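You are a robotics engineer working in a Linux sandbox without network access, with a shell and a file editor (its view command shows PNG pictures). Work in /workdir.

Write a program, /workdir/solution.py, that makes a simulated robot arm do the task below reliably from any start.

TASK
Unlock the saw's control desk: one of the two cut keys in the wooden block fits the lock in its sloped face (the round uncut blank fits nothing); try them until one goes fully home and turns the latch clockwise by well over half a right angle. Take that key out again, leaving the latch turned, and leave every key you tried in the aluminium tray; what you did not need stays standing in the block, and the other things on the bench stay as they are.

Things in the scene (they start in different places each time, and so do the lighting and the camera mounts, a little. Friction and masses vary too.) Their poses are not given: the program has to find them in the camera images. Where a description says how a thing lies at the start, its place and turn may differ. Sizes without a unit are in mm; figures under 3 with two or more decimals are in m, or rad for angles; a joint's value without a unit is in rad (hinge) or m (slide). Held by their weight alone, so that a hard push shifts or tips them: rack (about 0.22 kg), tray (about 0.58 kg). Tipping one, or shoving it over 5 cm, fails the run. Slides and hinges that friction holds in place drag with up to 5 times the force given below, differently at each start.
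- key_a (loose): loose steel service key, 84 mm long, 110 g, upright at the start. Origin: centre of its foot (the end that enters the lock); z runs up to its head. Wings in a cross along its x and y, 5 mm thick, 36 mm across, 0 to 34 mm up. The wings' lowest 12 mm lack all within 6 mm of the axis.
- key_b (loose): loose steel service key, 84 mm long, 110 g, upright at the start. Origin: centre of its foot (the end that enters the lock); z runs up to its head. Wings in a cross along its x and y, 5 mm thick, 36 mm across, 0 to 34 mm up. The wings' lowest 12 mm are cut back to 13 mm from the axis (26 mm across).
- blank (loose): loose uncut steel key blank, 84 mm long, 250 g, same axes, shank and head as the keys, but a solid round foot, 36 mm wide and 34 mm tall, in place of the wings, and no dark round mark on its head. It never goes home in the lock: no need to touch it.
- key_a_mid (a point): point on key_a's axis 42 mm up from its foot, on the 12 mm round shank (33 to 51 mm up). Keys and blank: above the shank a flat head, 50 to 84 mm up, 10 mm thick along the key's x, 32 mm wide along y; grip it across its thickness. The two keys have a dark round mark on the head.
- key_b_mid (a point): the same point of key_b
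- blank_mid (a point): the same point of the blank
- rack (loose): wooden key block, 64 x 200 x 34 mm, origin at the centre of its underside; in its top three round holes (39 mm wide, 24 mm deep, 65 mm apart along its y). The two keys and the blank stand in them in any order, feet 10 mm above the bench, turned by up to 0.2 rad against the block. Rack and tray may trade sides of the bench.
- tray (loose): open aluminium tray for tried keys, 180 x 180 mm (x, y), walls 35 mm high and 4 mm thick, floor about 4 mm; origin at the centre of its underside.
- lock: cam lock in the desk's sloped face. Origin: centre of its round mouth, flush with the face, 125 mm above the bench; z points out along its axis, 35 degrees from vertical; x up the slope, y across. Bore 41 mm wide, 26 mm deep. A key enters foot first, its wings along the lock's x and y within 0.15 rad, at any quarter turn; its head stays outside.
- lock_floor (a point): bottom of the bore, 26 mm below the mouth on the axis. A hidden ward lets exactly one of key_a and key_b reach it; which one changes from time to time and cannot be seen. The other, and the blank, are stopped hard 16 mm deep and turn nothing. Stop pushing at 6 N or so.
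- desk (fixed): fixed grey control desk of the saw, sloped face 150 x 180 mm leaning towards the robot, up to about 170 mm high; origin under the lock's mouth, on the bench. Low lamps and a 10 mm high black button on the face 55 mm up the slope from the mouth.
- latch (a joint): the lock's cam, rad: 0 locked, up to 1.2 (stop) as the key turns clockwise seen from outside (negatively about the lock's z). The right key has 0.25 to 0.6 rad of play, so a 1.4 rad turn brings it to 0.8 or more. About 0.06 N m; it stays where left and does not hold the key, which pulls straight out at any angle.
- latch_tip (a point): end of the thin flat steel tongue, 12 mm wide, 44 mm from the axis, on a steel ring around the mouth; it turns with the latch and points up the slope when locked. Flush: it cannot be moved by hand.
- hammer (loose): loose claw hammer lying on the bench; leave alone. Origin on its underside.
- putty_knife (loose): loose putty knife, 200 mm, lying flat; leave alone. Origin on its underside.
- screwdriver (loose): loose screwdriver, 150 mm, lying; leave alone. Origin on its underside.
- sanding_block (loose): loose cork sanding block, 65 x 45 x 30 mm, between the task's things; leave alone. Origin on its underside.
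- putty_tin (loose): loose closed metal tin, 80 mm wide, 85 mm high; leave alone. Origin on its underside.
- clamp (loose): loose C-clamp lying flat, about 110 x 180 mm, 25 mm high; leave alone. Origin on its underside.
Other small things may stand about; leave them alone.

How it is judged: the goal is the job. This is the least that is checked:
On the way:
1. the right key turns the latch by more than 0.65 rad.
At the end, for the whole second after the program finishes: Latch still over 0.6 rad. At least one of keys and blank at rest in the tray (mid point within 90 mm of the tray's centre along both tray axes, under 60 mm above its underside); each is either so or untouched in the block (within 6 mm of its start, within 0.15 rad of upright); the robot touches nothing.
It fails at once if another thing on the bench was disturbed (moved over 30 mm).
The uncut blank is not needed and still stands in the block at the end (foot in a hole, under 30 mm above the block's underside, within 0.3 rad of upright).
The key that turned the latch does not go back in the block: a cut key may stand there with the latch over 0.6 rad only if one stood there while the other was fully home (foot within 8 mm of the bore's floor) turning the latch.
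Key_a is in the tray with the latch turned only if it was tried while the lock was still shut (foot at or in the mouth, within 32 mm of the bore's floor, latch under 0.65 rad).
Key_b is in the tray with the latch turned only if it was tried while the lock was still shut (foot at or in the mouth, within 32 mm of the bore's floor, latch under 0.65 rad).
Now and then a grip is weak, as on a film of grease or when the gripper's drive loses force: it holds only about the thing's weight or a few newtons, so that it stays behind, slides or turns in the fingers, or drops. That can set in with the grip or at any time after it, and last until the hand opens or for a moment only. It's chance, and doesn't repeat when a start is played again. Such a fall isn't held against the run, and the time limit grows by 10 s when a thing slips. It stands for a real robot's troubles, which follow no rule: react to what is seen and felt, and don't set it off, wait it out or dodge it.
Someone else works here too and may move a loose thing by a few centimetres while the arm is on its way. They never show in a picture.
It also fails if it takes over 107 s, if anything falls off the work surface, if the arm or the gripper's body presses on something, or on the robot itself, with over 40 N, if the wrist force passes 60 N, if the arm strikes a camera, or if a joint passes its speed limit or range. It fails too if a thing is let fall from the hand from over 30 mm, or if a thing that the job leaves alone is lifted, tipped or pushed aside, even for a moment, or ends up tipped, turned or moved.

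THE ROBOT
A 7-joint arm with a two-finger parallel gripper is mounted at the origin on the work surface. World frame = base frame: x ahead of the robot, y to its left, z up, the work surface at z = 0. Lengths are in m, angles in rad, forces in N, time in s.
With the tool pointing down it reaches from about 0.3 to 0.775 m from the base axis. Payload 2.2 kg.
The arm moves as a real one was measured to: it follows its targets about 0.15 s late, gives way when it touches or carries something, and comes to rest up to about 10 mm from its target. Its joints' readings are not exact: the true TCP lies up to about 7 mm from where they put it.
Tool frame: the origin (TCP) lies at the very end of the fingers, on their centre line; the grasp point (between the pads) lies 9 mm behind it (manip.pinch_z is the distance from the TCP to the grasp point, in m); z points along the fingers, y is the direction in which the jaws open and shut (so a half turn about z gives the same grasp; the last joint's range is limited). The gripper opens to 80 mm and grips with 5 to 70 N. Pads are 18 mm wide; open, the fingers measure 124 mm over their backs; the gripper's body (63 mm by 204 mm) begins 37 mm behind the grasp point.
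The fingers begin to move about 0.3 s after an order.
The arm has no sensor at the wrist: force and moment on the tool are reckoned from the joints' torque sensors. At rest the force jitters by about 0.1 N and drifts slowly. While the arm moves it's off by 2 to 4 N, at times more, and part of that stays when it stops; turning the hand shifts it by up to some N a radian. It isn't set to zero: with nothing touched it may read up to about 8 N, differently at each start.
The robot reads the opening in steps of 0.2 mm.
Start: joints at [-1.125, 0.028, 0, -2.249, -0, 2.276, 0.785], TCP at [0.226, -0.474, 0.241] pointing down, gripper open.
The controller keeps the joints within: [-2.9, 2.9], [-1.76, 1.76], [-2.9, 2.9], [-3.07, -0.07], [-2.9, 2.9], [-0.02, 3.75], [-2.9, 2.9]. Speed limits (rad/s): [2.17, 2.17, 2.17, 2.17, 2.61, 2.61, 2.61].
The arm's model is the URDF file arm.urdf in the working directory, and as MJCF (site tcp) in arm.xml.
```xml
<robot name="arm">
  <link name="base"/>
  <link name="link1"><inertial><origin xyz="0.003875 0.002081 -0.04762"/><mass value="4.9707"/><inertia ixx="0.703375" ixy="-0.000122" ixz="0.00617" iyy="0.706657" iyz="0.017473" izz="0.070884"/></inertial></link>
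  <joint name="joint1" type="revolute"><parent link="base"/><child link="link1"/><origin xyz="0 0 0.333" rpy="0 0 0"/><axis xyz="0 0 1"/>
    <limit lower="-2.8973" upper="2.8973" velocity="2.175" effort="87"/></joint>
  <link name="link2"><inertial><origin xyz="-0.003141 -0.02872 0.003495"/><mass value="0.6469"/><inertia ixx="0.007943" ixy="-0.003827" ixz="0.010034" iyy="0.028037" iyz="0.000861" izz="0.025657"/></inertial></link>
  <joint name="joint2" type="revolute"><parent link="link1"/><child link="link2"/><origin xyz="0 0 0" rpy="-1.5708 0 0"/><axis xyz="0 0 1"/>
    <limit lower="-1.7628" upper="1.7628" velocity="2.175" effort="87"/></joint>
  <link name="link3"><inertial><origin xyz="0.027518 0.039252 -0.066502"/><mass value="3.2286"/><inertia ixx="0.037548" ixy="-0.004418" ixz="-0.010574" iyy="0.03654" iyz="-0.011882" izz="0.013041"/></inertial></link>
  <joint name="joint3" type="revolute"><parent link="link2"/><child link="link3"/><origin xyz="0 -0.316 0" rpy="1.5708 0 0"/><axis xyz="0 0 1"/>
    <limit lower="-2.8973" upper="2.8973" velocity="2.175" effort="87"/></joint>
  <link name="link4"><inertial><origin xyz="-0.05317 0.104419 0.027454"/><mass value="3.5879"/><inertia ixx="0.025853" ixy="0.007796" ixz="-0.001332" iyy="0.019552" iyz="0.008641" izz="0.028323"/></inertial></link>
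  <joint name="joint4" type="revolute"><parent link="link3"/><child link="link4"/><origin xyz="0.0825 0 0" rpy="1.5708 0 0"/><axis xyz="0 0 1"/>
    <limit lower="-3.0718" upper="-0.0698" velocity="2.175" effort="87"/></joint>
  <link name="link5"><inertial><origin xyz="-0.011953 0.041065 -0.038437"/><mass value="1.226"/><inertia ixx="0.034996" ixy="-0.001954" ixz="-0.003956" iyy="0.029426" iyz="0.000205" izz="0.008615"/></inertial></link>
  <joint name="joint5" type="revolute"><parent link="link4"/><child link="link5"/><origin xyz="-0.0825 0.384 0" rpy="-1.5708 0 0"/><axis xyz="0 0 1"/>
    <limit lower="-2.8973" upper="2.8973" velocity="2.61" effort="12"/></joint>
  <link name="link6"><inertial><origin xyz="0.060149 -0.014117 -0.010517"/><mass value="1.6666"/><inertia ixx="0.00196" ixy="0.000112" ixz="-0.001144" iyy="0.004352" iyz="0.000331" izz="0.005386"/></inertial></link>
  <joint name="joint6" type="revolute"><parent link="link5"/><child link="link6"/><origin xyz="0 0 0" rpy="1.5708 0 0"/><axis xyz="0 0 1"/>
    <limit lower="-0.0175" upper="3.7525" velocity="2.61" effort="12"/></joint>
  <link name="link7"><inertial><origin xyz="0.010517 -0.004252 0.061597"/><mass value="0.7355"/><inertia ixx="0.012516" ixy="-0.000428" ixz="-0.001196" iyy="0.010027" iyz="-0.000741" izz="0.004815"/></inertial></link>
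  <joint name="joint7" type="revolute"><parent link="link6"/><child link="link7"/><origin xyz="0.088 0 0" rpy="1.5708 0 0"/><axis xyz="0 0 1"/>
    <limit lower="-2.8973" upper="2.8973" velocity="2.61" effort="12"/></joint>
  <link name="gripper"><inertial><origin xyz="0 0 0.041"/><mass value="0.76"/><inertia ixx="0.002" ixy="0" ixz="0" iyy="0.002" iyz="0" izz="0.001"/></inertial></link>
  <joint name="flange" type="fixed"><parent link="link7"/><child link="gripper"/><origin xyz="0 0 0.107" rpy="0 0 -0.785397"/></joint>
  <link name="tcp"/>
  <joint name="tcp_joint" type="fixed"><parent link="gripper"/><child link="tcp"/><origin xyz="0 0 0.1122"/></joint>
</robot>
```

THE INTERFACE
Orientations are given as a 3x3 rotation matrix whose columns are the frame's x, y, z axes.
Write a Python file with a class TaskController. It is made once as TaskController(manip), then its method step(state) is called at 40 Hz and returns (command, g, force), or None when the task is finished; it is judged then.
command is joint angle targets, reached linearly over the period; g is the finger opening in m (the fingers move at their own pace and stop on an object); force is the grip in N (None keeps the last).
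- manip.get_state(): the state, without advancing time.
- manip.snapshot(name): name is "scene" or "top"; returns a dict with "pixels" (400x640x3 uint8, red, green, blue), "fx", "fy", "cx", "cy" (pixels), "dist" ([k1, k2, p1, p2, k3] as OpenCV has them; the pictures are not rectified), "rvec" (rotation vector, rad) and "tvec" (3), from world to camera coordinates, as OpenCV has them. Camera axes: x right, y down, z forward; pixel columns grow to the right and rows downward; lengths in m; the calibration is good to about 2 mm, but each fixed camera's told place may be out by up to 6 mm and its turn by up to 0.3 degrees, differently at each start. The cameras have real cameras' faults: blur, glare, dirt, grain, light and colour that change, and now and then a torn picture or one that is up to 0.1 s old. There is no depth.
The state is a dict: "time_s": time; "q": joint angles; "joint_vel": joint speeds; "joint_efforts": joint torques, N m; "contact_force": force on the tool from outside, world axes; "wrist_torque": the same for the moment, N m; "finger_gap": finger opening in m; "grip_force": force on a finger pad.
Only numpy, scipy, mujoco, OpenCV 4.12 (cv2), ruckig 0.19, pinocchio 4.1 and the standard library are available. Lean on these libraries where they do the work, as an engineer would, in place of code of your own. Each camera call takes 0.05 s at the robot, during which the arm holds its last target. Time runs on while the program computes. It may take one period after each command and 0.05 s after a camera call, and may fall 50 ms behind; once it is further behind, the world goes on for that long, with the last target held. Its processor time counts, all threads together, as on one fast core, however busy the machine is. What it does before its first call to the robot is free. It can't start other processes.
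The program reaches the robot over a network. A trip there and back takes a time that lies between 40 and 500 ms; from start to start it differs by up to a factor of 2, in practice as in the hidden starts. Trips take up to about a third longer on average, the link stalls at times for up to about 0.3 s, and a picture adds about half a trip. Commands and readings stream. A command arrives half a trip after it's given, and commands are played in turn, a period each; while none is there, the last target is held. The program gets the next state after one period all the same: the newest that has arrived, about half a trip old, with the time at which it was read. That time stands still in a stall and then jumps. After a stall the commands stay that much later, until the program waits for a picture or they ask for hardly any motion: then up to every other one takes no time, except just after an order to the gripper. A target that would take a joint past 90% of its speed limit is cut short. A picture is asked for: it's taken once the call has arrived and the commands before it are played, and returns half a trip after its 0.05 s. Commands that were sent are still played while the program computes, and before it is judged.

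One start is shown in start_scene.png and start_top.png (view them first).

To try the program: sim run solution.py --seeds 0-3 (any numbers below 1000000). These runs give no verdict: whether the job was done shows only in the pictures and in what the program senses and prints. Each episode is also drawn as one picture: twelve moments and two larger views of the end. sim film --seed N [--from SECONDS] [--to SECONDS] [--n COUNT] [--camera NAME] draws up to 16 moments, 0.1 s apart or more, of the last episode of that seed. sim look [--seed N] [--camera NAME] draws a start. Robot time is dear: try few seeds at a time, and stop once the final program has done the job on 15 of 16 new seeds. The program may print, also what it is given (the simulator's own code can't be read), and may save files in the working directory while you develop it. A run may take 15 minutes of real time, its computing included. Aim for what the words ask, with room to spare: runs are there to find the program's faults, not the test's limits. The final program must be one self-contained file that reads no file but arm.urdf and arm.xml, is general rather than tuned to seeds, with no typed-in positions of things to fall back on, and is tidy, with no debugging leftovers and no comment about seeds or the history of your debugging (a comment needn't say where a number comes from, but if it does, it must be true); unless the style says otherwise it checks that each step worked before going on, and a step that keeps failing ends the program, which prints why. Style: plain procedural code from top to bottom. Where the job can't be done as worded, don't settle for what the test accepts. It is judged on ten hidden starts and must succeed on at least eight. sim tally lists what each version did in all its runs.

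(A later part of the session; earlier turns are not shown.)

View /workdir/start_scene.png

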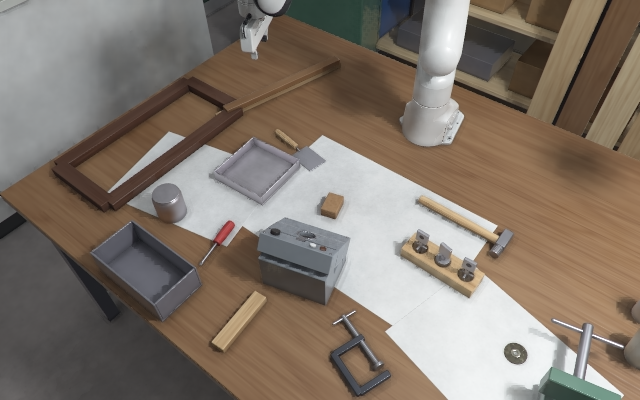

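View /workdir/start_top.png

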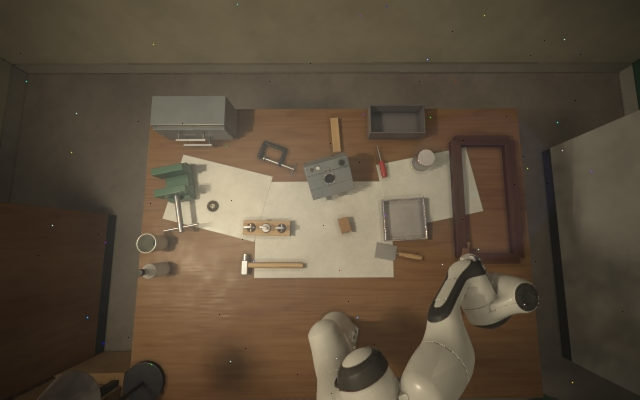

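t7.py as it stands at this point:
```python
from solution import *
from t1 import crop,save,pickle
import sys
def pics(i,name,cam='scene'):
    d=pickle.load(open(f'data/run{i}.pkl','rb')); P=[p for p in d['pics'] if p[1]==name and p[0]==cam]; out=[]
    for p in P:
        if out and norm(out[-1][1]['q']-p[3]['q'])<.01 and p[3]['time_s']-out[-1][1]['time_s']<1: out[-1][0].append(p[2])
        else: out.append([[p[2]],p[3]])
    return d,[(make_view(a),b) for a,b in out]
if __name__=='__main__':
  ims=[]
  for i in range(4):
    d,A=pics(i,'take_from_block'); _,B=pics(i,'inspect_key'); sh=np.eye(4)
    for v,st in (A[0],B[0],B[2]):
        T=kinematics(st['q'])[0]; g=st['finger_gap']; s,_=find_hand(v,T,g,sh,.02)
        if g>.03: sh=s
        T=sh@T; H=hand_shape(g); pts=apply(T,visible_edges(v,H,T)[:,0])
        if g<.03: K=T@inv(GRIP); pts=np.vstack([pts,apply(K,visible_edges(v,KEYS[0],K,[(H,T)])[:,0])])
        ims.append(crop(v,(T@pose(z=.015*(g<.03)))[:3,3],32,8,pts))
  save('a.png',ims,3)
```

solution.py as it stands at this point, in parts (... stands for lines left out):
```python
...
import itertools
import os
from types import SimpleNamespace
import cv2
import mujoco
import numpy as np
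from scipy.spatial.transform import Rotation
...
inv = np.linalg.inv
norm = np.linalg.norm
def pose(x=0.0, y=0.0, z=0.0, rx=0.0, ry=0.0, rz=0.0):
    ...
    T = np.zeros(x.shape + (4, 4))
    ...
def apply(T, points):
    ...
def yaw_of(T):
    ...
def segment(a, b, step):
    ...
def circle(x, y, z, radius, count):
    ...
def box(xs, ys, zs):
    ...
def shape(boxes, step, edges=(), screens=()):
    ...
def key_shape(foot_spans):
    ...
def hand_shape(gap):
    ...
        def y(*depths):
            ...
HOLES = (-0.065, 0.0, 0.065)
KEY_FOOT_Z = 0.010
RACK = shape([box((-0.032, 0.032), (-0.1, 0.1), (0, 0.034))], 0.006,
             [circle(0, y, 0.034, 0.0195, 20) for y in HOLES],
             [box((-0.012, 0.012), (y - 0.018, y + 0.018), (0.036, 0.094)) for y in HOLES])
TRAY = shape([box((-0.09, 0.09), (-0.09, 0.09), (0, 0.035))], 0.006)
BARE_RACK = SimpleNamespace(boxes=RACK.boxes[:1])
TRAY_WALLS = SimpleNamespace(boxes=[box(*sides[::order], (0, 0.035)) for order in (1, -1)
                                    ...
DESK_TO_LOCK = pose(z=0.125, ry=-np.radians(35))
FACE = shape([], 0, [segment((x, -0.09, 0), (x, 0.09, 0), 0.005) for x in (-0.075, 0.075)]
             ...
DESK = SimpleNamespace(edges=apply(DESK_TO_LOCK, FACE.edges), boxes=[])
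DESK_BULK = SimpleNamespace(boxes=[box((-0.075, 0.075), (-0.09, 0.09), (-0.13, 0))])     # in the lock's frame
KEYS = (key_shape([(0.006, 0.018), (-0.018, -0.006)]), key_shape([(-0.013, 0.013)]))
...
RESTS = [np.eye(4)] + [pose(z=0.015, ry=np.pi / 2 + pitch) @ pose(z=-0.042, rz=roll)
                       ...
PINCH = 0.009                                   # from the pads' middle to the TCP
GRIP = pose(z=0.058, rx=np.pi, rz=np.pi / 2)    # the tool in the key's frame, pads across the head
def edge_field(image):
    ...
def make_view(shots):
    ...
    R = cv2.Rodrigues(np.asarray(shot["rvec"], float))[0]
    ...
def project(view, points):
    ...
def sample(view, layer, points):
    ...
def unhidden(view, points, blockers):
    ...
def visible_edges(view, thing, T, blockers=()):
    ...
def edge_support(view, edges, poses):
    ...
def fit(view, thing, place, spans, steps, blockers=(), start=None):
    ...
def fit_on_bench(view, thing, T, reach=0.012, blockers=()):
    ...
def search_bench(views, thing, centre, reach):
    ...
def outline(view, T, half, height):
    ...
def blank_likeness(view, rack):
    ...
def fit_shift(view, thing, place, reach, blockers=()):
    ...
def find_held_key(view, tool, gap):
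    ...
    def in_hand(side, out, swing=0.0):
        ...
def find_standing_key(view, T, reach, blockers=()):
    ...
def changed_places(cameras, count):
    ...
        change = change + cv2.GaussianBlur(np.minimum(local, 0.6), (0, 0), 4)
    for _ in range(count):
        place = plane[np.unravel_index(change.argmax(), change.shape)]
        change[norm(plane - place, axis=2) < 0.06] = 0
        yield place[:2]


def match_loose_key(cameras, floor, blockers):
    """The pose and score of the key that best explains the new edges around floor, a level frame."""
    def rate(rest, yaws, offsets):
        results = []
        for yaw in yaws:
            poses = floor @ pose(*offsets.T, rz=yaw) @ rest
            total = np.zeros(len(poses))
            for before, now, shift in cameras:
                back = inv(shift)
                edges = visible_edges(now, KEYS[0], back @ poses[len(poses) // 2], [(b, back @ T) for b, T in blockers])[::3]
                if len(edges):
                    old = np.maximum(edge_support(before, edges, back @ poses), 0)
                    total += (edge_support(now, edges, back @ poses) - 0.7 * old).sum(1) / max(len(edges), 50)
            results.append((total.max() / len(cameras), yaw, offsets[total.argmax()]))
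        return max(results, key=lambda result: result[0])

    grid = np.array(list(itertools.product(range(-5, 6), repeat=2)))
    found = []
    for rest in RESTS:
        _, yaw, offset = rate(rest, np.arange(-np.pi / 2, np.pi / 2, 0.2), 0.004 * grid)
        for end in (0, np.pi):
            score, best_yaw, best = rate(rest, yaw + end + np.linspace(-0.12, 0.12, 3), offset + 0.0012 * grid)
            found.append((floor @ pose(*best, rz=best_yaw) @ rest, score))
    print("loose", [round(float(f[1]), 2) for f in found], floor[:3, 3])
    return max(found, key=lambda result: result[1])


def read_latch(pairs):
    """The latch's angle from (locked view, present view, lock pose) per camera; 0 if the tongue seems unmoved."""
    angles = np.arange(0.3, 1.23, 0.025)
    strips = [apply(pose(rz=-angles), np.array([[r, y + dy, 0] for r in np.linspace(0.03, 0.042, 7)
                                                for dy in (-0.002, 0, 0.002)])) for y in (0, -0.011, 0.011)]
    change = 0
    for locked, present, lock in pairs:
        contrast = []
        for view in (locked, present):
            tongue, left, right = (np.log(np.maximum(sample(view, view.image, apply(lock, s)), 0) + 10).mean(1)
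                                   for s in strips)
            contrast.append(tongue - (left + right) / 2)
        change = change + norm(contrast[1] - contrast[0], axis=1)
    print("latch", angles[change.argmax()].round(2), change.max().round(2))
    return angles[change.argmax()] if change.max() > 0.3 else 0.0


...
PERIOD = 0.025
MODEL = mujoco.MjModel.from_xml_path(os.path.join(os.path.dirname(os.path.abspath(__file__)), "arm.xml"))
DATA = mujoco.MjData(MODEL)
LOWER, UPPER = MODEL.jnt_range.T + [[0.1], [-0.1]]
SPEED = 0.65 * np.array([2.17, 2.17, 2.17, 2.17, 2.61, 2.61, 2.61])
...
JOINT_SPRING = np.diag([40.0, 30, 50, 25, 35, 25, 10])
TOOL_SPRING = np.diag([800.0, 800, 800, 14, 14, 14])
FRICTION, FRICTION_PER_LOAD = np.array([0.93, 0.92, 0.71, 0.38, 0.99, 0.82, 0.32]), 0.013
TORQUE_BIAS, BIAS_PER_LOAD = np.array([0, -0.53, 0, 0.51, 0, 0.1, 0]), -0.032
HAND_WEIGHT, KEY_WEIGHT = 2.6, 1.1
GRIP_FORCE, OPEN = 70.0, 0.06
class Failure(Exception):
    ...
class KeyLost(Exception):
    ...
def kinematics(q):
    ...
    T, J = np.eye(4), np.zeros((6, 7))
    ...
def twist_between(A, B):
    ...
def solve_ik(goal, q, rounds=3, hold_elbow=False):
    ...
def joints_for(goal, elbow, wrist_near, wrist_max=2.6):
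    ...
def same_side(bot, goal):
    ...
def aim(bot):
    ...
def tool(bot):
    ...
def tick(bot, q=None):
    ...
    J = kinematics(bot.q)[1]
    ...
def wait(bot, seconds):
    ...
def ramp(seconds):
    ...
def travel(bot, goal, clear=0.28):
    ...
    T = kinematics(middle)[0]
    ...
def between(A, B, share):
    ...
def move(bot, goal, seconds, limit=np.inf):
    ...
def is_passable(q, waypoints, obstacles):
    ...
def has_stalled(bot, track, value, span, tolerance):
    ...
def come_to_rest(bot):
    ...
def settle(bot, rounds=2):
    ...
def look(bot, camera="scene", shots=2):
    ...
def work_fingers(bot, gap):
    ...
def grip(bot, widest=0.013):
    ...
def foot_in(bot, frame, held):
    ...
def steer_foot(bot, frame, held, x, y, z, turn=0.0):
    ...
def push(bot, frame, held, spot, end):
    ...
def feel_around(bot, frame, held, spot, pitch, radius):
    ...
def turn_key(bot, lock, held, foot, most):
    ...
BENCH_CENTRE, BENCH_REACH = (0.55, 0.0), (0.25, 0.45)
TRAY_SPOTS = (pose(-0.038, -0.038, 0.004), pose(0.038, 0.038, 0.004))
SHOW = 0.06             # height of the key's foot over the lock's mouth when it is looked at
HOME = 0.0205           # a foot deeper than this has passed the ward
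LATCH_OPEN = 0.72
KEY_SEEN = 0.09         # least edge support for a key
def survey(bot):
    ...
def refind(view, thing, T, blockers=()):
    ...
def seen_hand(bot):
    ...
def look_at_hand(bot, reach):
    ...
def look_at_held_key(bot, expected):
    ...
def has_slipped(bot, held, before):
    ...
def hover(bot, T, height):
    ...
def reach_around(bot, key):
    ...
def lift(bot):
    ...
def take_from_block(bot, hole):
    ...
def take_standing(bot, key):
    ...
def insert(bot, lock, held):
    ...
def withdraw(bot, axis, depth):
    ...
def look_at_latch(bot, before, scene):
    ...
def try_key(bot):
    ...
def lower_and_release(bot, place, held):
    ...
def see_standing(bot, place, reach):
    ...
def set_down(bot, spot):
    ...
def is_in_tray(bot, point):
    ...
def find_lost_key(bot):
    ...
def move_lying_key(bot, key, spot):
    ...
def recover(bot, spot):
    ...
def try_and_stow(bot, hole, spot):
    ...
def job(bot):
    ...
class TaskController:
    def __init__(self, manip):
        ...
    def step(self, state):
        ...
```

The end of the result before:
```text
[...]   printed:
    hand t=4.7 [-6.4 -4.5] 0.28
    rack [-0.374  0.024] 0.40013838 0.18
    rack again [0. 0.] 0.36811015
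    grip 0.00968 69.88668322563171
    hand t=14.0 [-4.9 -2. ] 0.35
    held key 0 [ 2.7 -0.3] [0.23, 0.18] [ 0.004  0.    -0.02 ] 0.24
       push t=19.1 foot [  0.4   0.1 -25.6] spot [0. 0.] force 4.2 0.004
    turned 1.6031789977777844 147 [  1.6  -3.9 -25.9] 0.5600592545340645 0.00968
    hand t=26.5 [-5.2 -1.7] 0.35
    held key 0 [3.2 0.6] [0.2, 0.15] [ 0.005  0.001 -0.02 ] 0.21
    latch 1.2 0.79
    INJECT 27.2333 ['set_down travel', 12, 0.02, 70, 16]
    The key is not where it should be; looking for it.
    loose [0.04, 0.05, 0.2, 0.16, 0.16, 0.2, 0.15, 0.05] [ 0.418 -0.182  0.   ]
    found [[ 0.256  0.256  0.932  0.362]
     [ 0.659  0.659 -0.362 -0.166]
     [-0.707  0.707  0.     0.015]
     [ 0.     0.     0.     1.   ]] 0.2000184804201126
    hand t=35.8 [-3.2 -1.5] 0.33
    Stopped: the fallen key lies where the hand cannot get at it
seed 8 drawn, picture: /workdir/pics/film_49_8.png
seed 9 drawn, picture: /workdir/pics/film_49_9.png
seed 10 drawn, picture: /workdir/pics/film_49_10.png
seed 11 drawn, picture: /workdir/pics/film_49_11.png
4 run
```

```bash
cd /workdir; cat > t13.py <<'E'
from t7 import *
ims=[]
for i in map(int,sys.argv[1:]):
    d,A=pics(i,'find_lost_key'); _,B=pics(i,'find_lost_key','top')
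    ims+=[crop(A[0][0],[.48,-.1 if i!=10 else .1,0],110,3.6),crop(B[0][0],[.48,-.1 if i!=10 else .1,0],99,4)]
save('a.png',ims,2)
E
python t13.py 9 10 11
```

View /workdir/a.png

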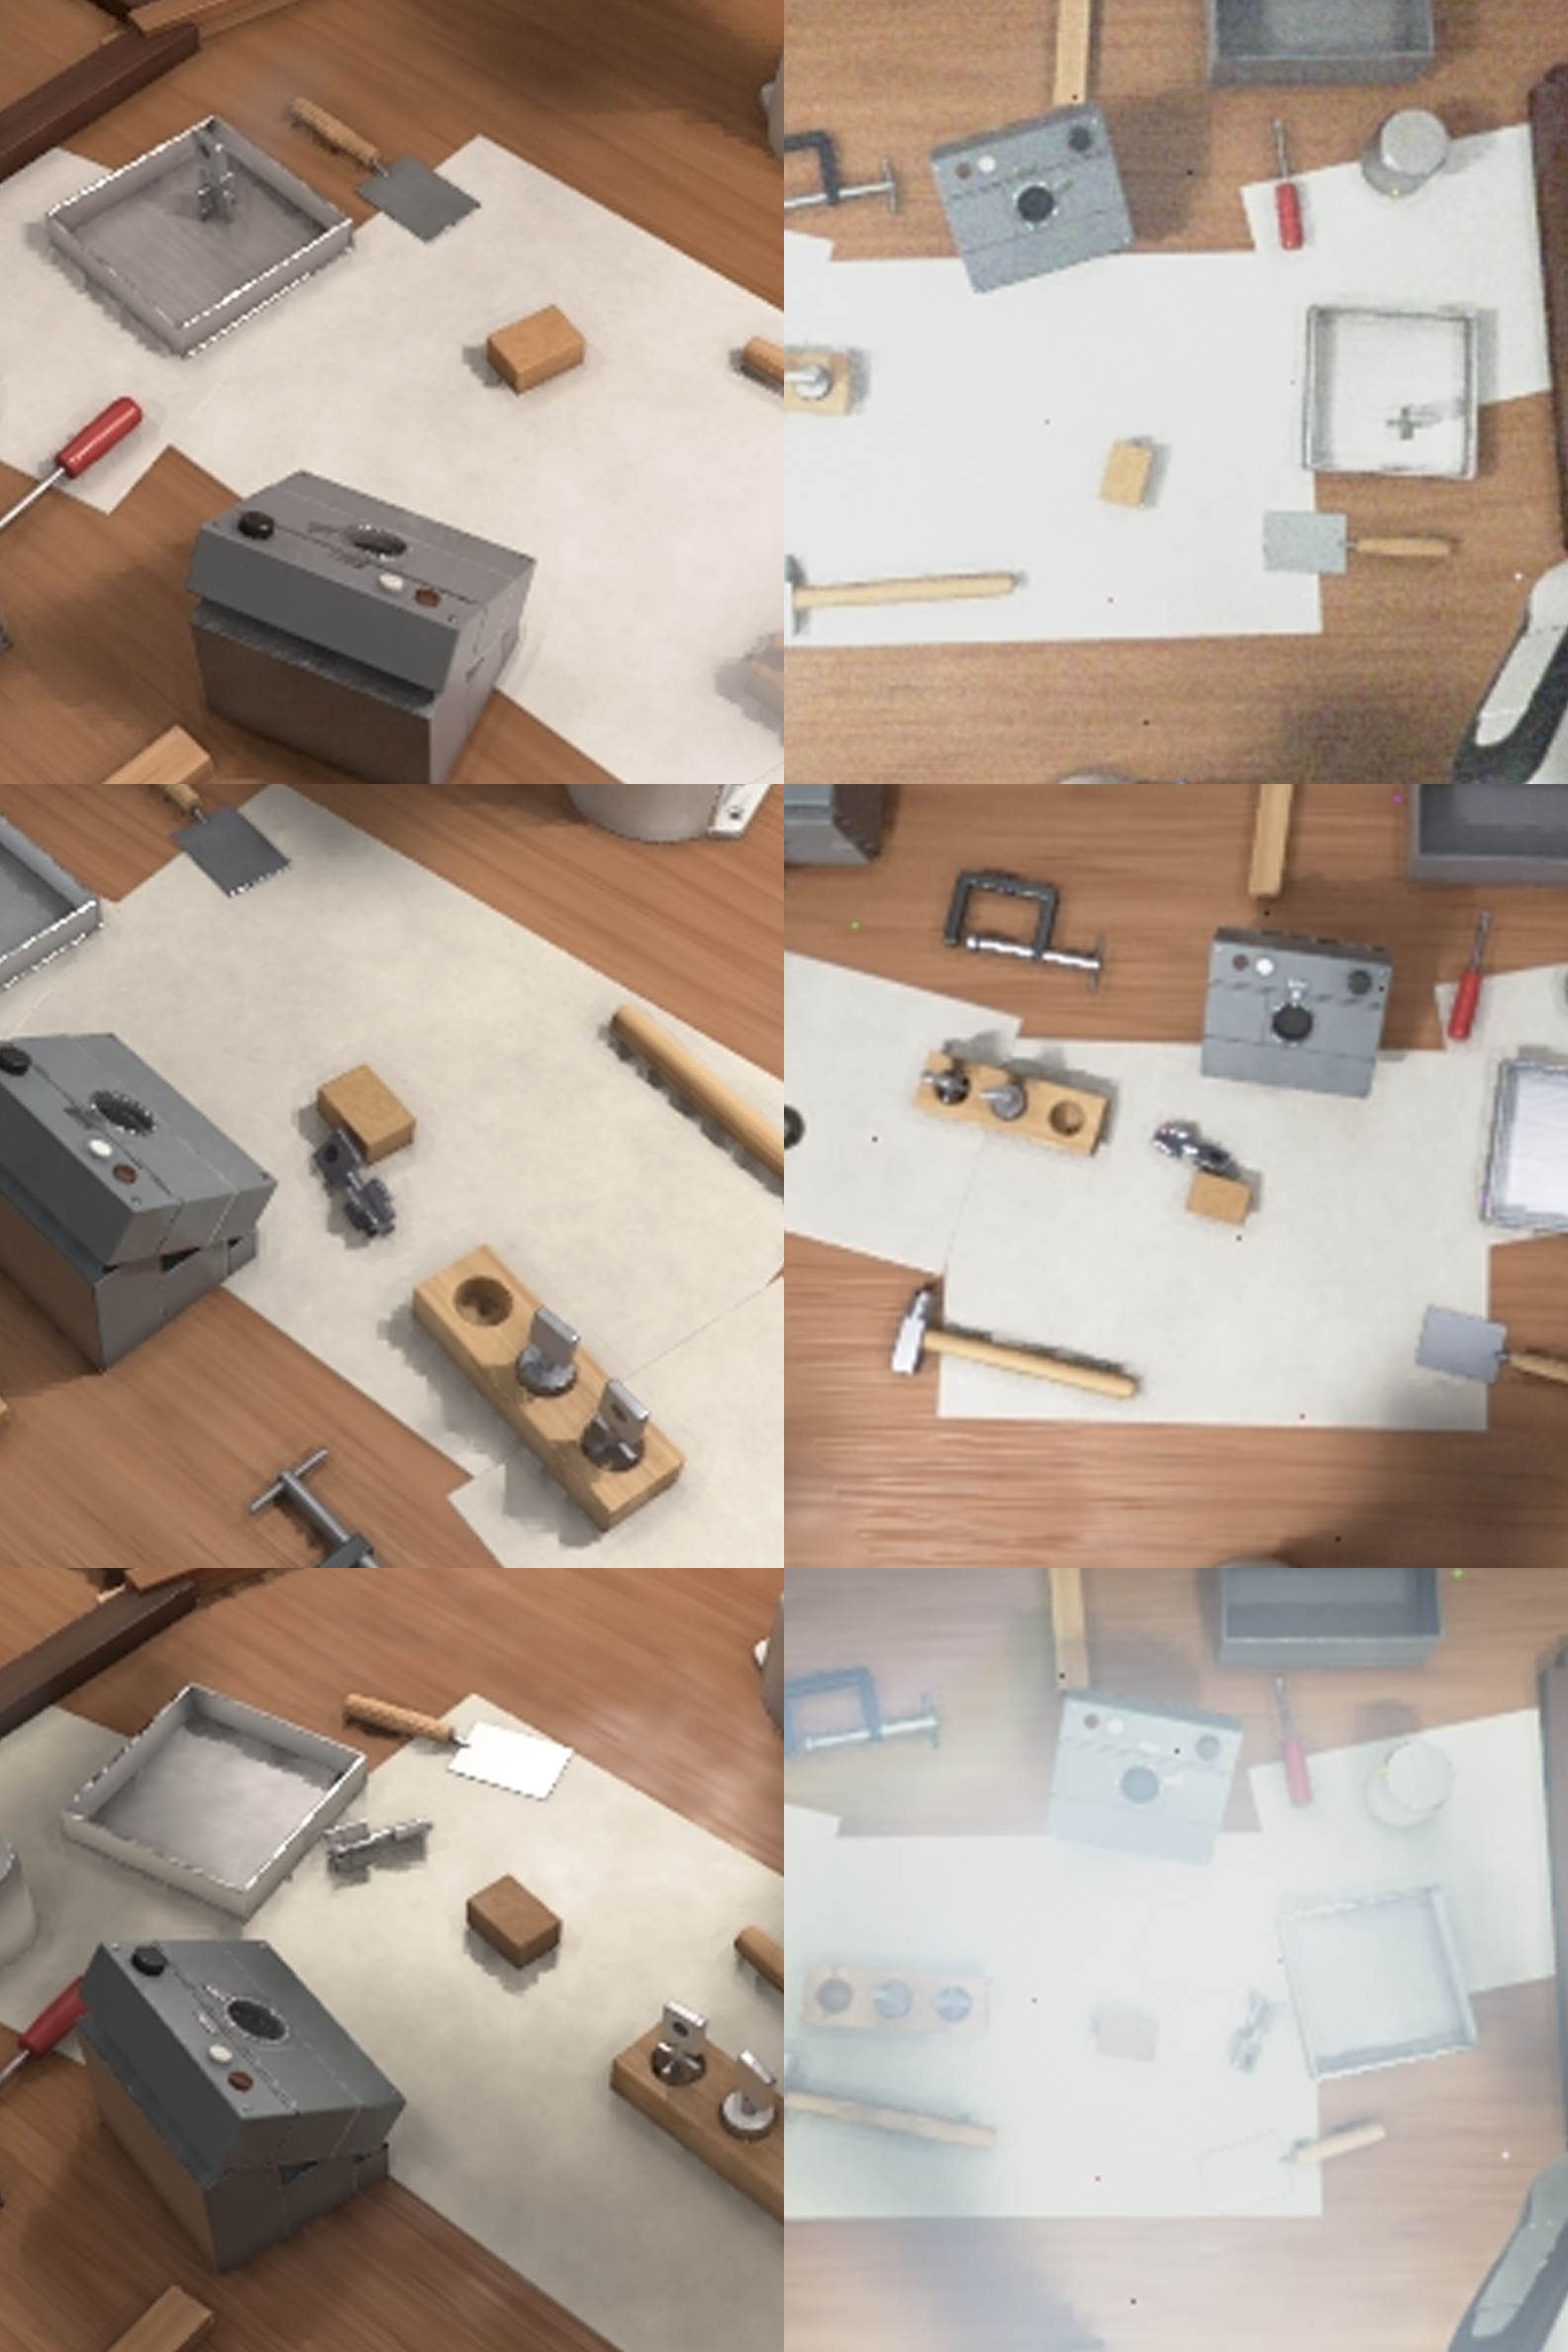

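```bash
cd /workdir; python - <<'E'
s=open('part_geo.py').read()
a=s.index('def match_loose_key'); b=s.index('def read_latch')
s=s[:a]+'''def match_loose_key(cameras, floor, blockers):
    """The pose and score of the key that best explains the new edges around floor, a level frame."""
    def best_of(key, rest, yaws, offsets, stride):
        results = []
        for yaw in yaws:
            poses = floor @ pose(*offsets.T, rz=yaw) @ rest
            support, lengthwise = [], []
            for before, now, shift in cameras:
                seen = inv(shift) @ poses
                edges = visible_edges(now, key, seen[len(seen) // 2], [(b, inv(shift) @ T) for b, T in blockers])[::stride]
                if len(edges):
                    support.append(edge_support(now, edges, seen) - 0.7 * np.maximum(edge_support(before, edges, seen), 0))
                    lengthwise.append(edges[:, 0, 2] != edges[:, 1, 2])
            scores = np.zeros(len(poses))
            if support:
                # Edges along and across the key must both be there; a mere straight line has only one kind.
                support, lengthwise = np.hstack(support), np.hstack(lengthwise)
                along, across = (np.maximum(support @ k / max(k.sum(), 60 / stride), 0) for k in (lengthwise, ~lengthwise))
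                scores = np.sqrt(along * across)
            results.append((scores.max(), yaw, offsets[scores.argmax()]))
        return max(results, key=lambda result: result[0])

    grid = np.array(list(itertools.product(range(-4, 5), repeat=2)))
    found = []
    for rest in RESTS:
        for end in (0, np.pi) if rest[2, 2] < 0.9 else (0,):
            _, yaw, offset = best_of(KEYS[0], rest, end + np.arange(0, np.pi, 0.26), 0.004 * grid, 3)
            for key in KEYS:
                score, best_yaw, best = best_of(key, rest, yaw + np.linspace(-0.1, 0.1, 3), offset + 0.001 * grid, 1)
                found.append((floor @ pose(*best, rz=best_yaw) @ rest, score))
    print("loose", [round(float(f[1]), 2) for f in found], floor[:3, 3])
    return max(found, key=lambda result: result[1])


'''+s[b:]
open('part_geo.py','w').write(s)
E
cat part_geo.py part_arm.py part_job.py > solution.py; cat > t14.py <<'E'
from t7 import *
import time
ims=[]
for i in map(int,sys.argv[1:]):
    d,A=pics(i,'find_lost_key'); _,B=pics(i,'find_lost_key','top'); _,S0=pics(i,'survey'); _,T0=pics(i,'survey','top'); b=d['bot']
    cams=[(S0[0][0],A[0][0],np.eye(4)),(T0[0][0],B[0][0],b['top_shift'])]; bl=[(DESK_BULK,b['lock']),(BARE_RACK,b['rack']),(TRAY_WALLS,b['tray'])]
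    for p in changed_places(cams,4):
        t=time.time(); K,s=match_loose_key(cams,pose(*p,.004*(abs(apply(inv(b['tray']),np.r_[p,0][None])[0,:2]).max()<.086)),bl); print(i,round(s,3),K[:3,3],K[:3,2],time.time()-t)
        v=A[0][0]; ims.append(crop(v,np.r_[p,.02],30,7,apply(K,visible_edges(v,KEYS[0],K)[::2,0])))
save('a.png',ims,4)
E
python t14.py 9 10 11
```

View /workdir/a.png

```text
loose [0.09, 0.08, 0.0, 0.0, 0.03, 0.05, 0.01, 0.01, 0.0, 0.0, 0.0, 0.0, 0.0, 0.0] [ 0.39  -0.282  0.004]
9 0.09 [ 0.38  -0.294  0.004] [0. 0. 1.] 0.6177623271942139
loose [0.07, 0.07, 0.01, 0.01, 0.04, 0.04, 0.0, 0.0, 0.05, 0.06, 0.0, 0.0, 0.0, 0.0] [ 0.39  -0.342  0.004]
9 0.069 [ 0.377 -0.358  0.004] [0. 0. 1.] 0.641653299331665
loose [0.0, 0.0, 0.02, 0.03, 0.02, 0.04, 0.0, 0.0, 0.02, 0.02, 0.01, 0.0, 0.0, 0.0] [ 0.41  -0.418  0.   ]
9 0.041 [ 0.367 -0.395  0.015] [ 0.857 -0.516  0.   ] 0.5814995765686035
loose [0.02, 0.01, 0.0, 0.0, 0.0, 0.0, 0.0, 0.0, 0.0, 0.0, 0.0, 0.0, 0.0, 0.0] [ 0.574 -0.262  0.   ]
9 0.016 [ 0.557 -0.266  0.   ] [0. 0. 1.] 0.6205418109893799
loose [0.13, 0.14, 0.09, 0.13, 0.13, 0.13, 0.07, 0.1, 0.17, 0.18, 0.09, 0.11, 0.07, 0.11] [0.522 0.098 0.   ]
10 0.178 [0.531 0.128 0.015] [-0.418 -0.909  0.   ] 0.6718339920043945
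loose [0.05, 0.05, 0.0, 0.0, 0.0, 0.0, 0.0, 0.0, 0.0, 0.0, 0.0, 0.0, 0.03, 0.03] [0.546 0.214 0.   ]
10 0.054 [0.555 0.233 0.   ] [0. 0. 1.] 0.4218297004699707
loose [0.07, 0.07, 0.0, 0.0, 0.01, 0.0, 0.0, 0.0, 0.0, 0.0, 0.0, 0.0, 0.0, 0.0] [0.486 0.05  0.   ]
10 0.074 [0.506 0.046 0.   ] [0. 0. 1.] 0.6627182960510254
loose [0.0, 0.01, 0.0, 0.0, 0.0, 0.0, 0.0, 0.0, 0.0, 0.0, 0.0, 0.0, 0.0, 0.0] [0.602 0.19  0.   ]
10 0.01 [0.595 0.21  0.   ] [0. 0. 1.] 0.6405425071716309
loose [0.04, 0.04, 0.12, 0.17, 0.18, 0.18, 0.19, 0.19, 0.15, 0.15, 0.11, 0.1, 0.11, 0.14] [ 0.418 -0.182  0.   ]
11 0.19 [ 0.44  -0.198  0.015] [-0.928  0.372  0.   ] 0.6688706874847412
loose [0.07, 0.06, 0.0, 0.0, 0.01, 0.01, 0.02, 0.02, 0.08, 0.1, 0.02, 0.02, 0.03, 0.0] [0.422 0.262 0.   ]
11 0.096 [0.425 0.304 0.015] [ 0.149 -0.989  0.   ] 0.3745303153991699
loose [0.01, 0.02, 0.1, 0.09, 0.06, 0.07, 0.11, 0.09, 0.08, 0.07, 0.09, 0.06, 0.05, 0.05] [ 0.362 -0.158  0.   ]
11 0.106 [ 0.394 -0.18   0.015] [-0.928  0.372  0.   ] 0.6772267818450928
loose [0.03, 0.03, 0.06, 0.05, 0.06, 0.05, 0.05, 0.05, 0.04, 0.05, 0.03, 0.02, 0.02, 0.02] [ 0.478 -0.182  0.   ]
11 0.058 [ 0.416 -0.166  0.015] [1. 0. 0.] 0.6636393070220947
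```

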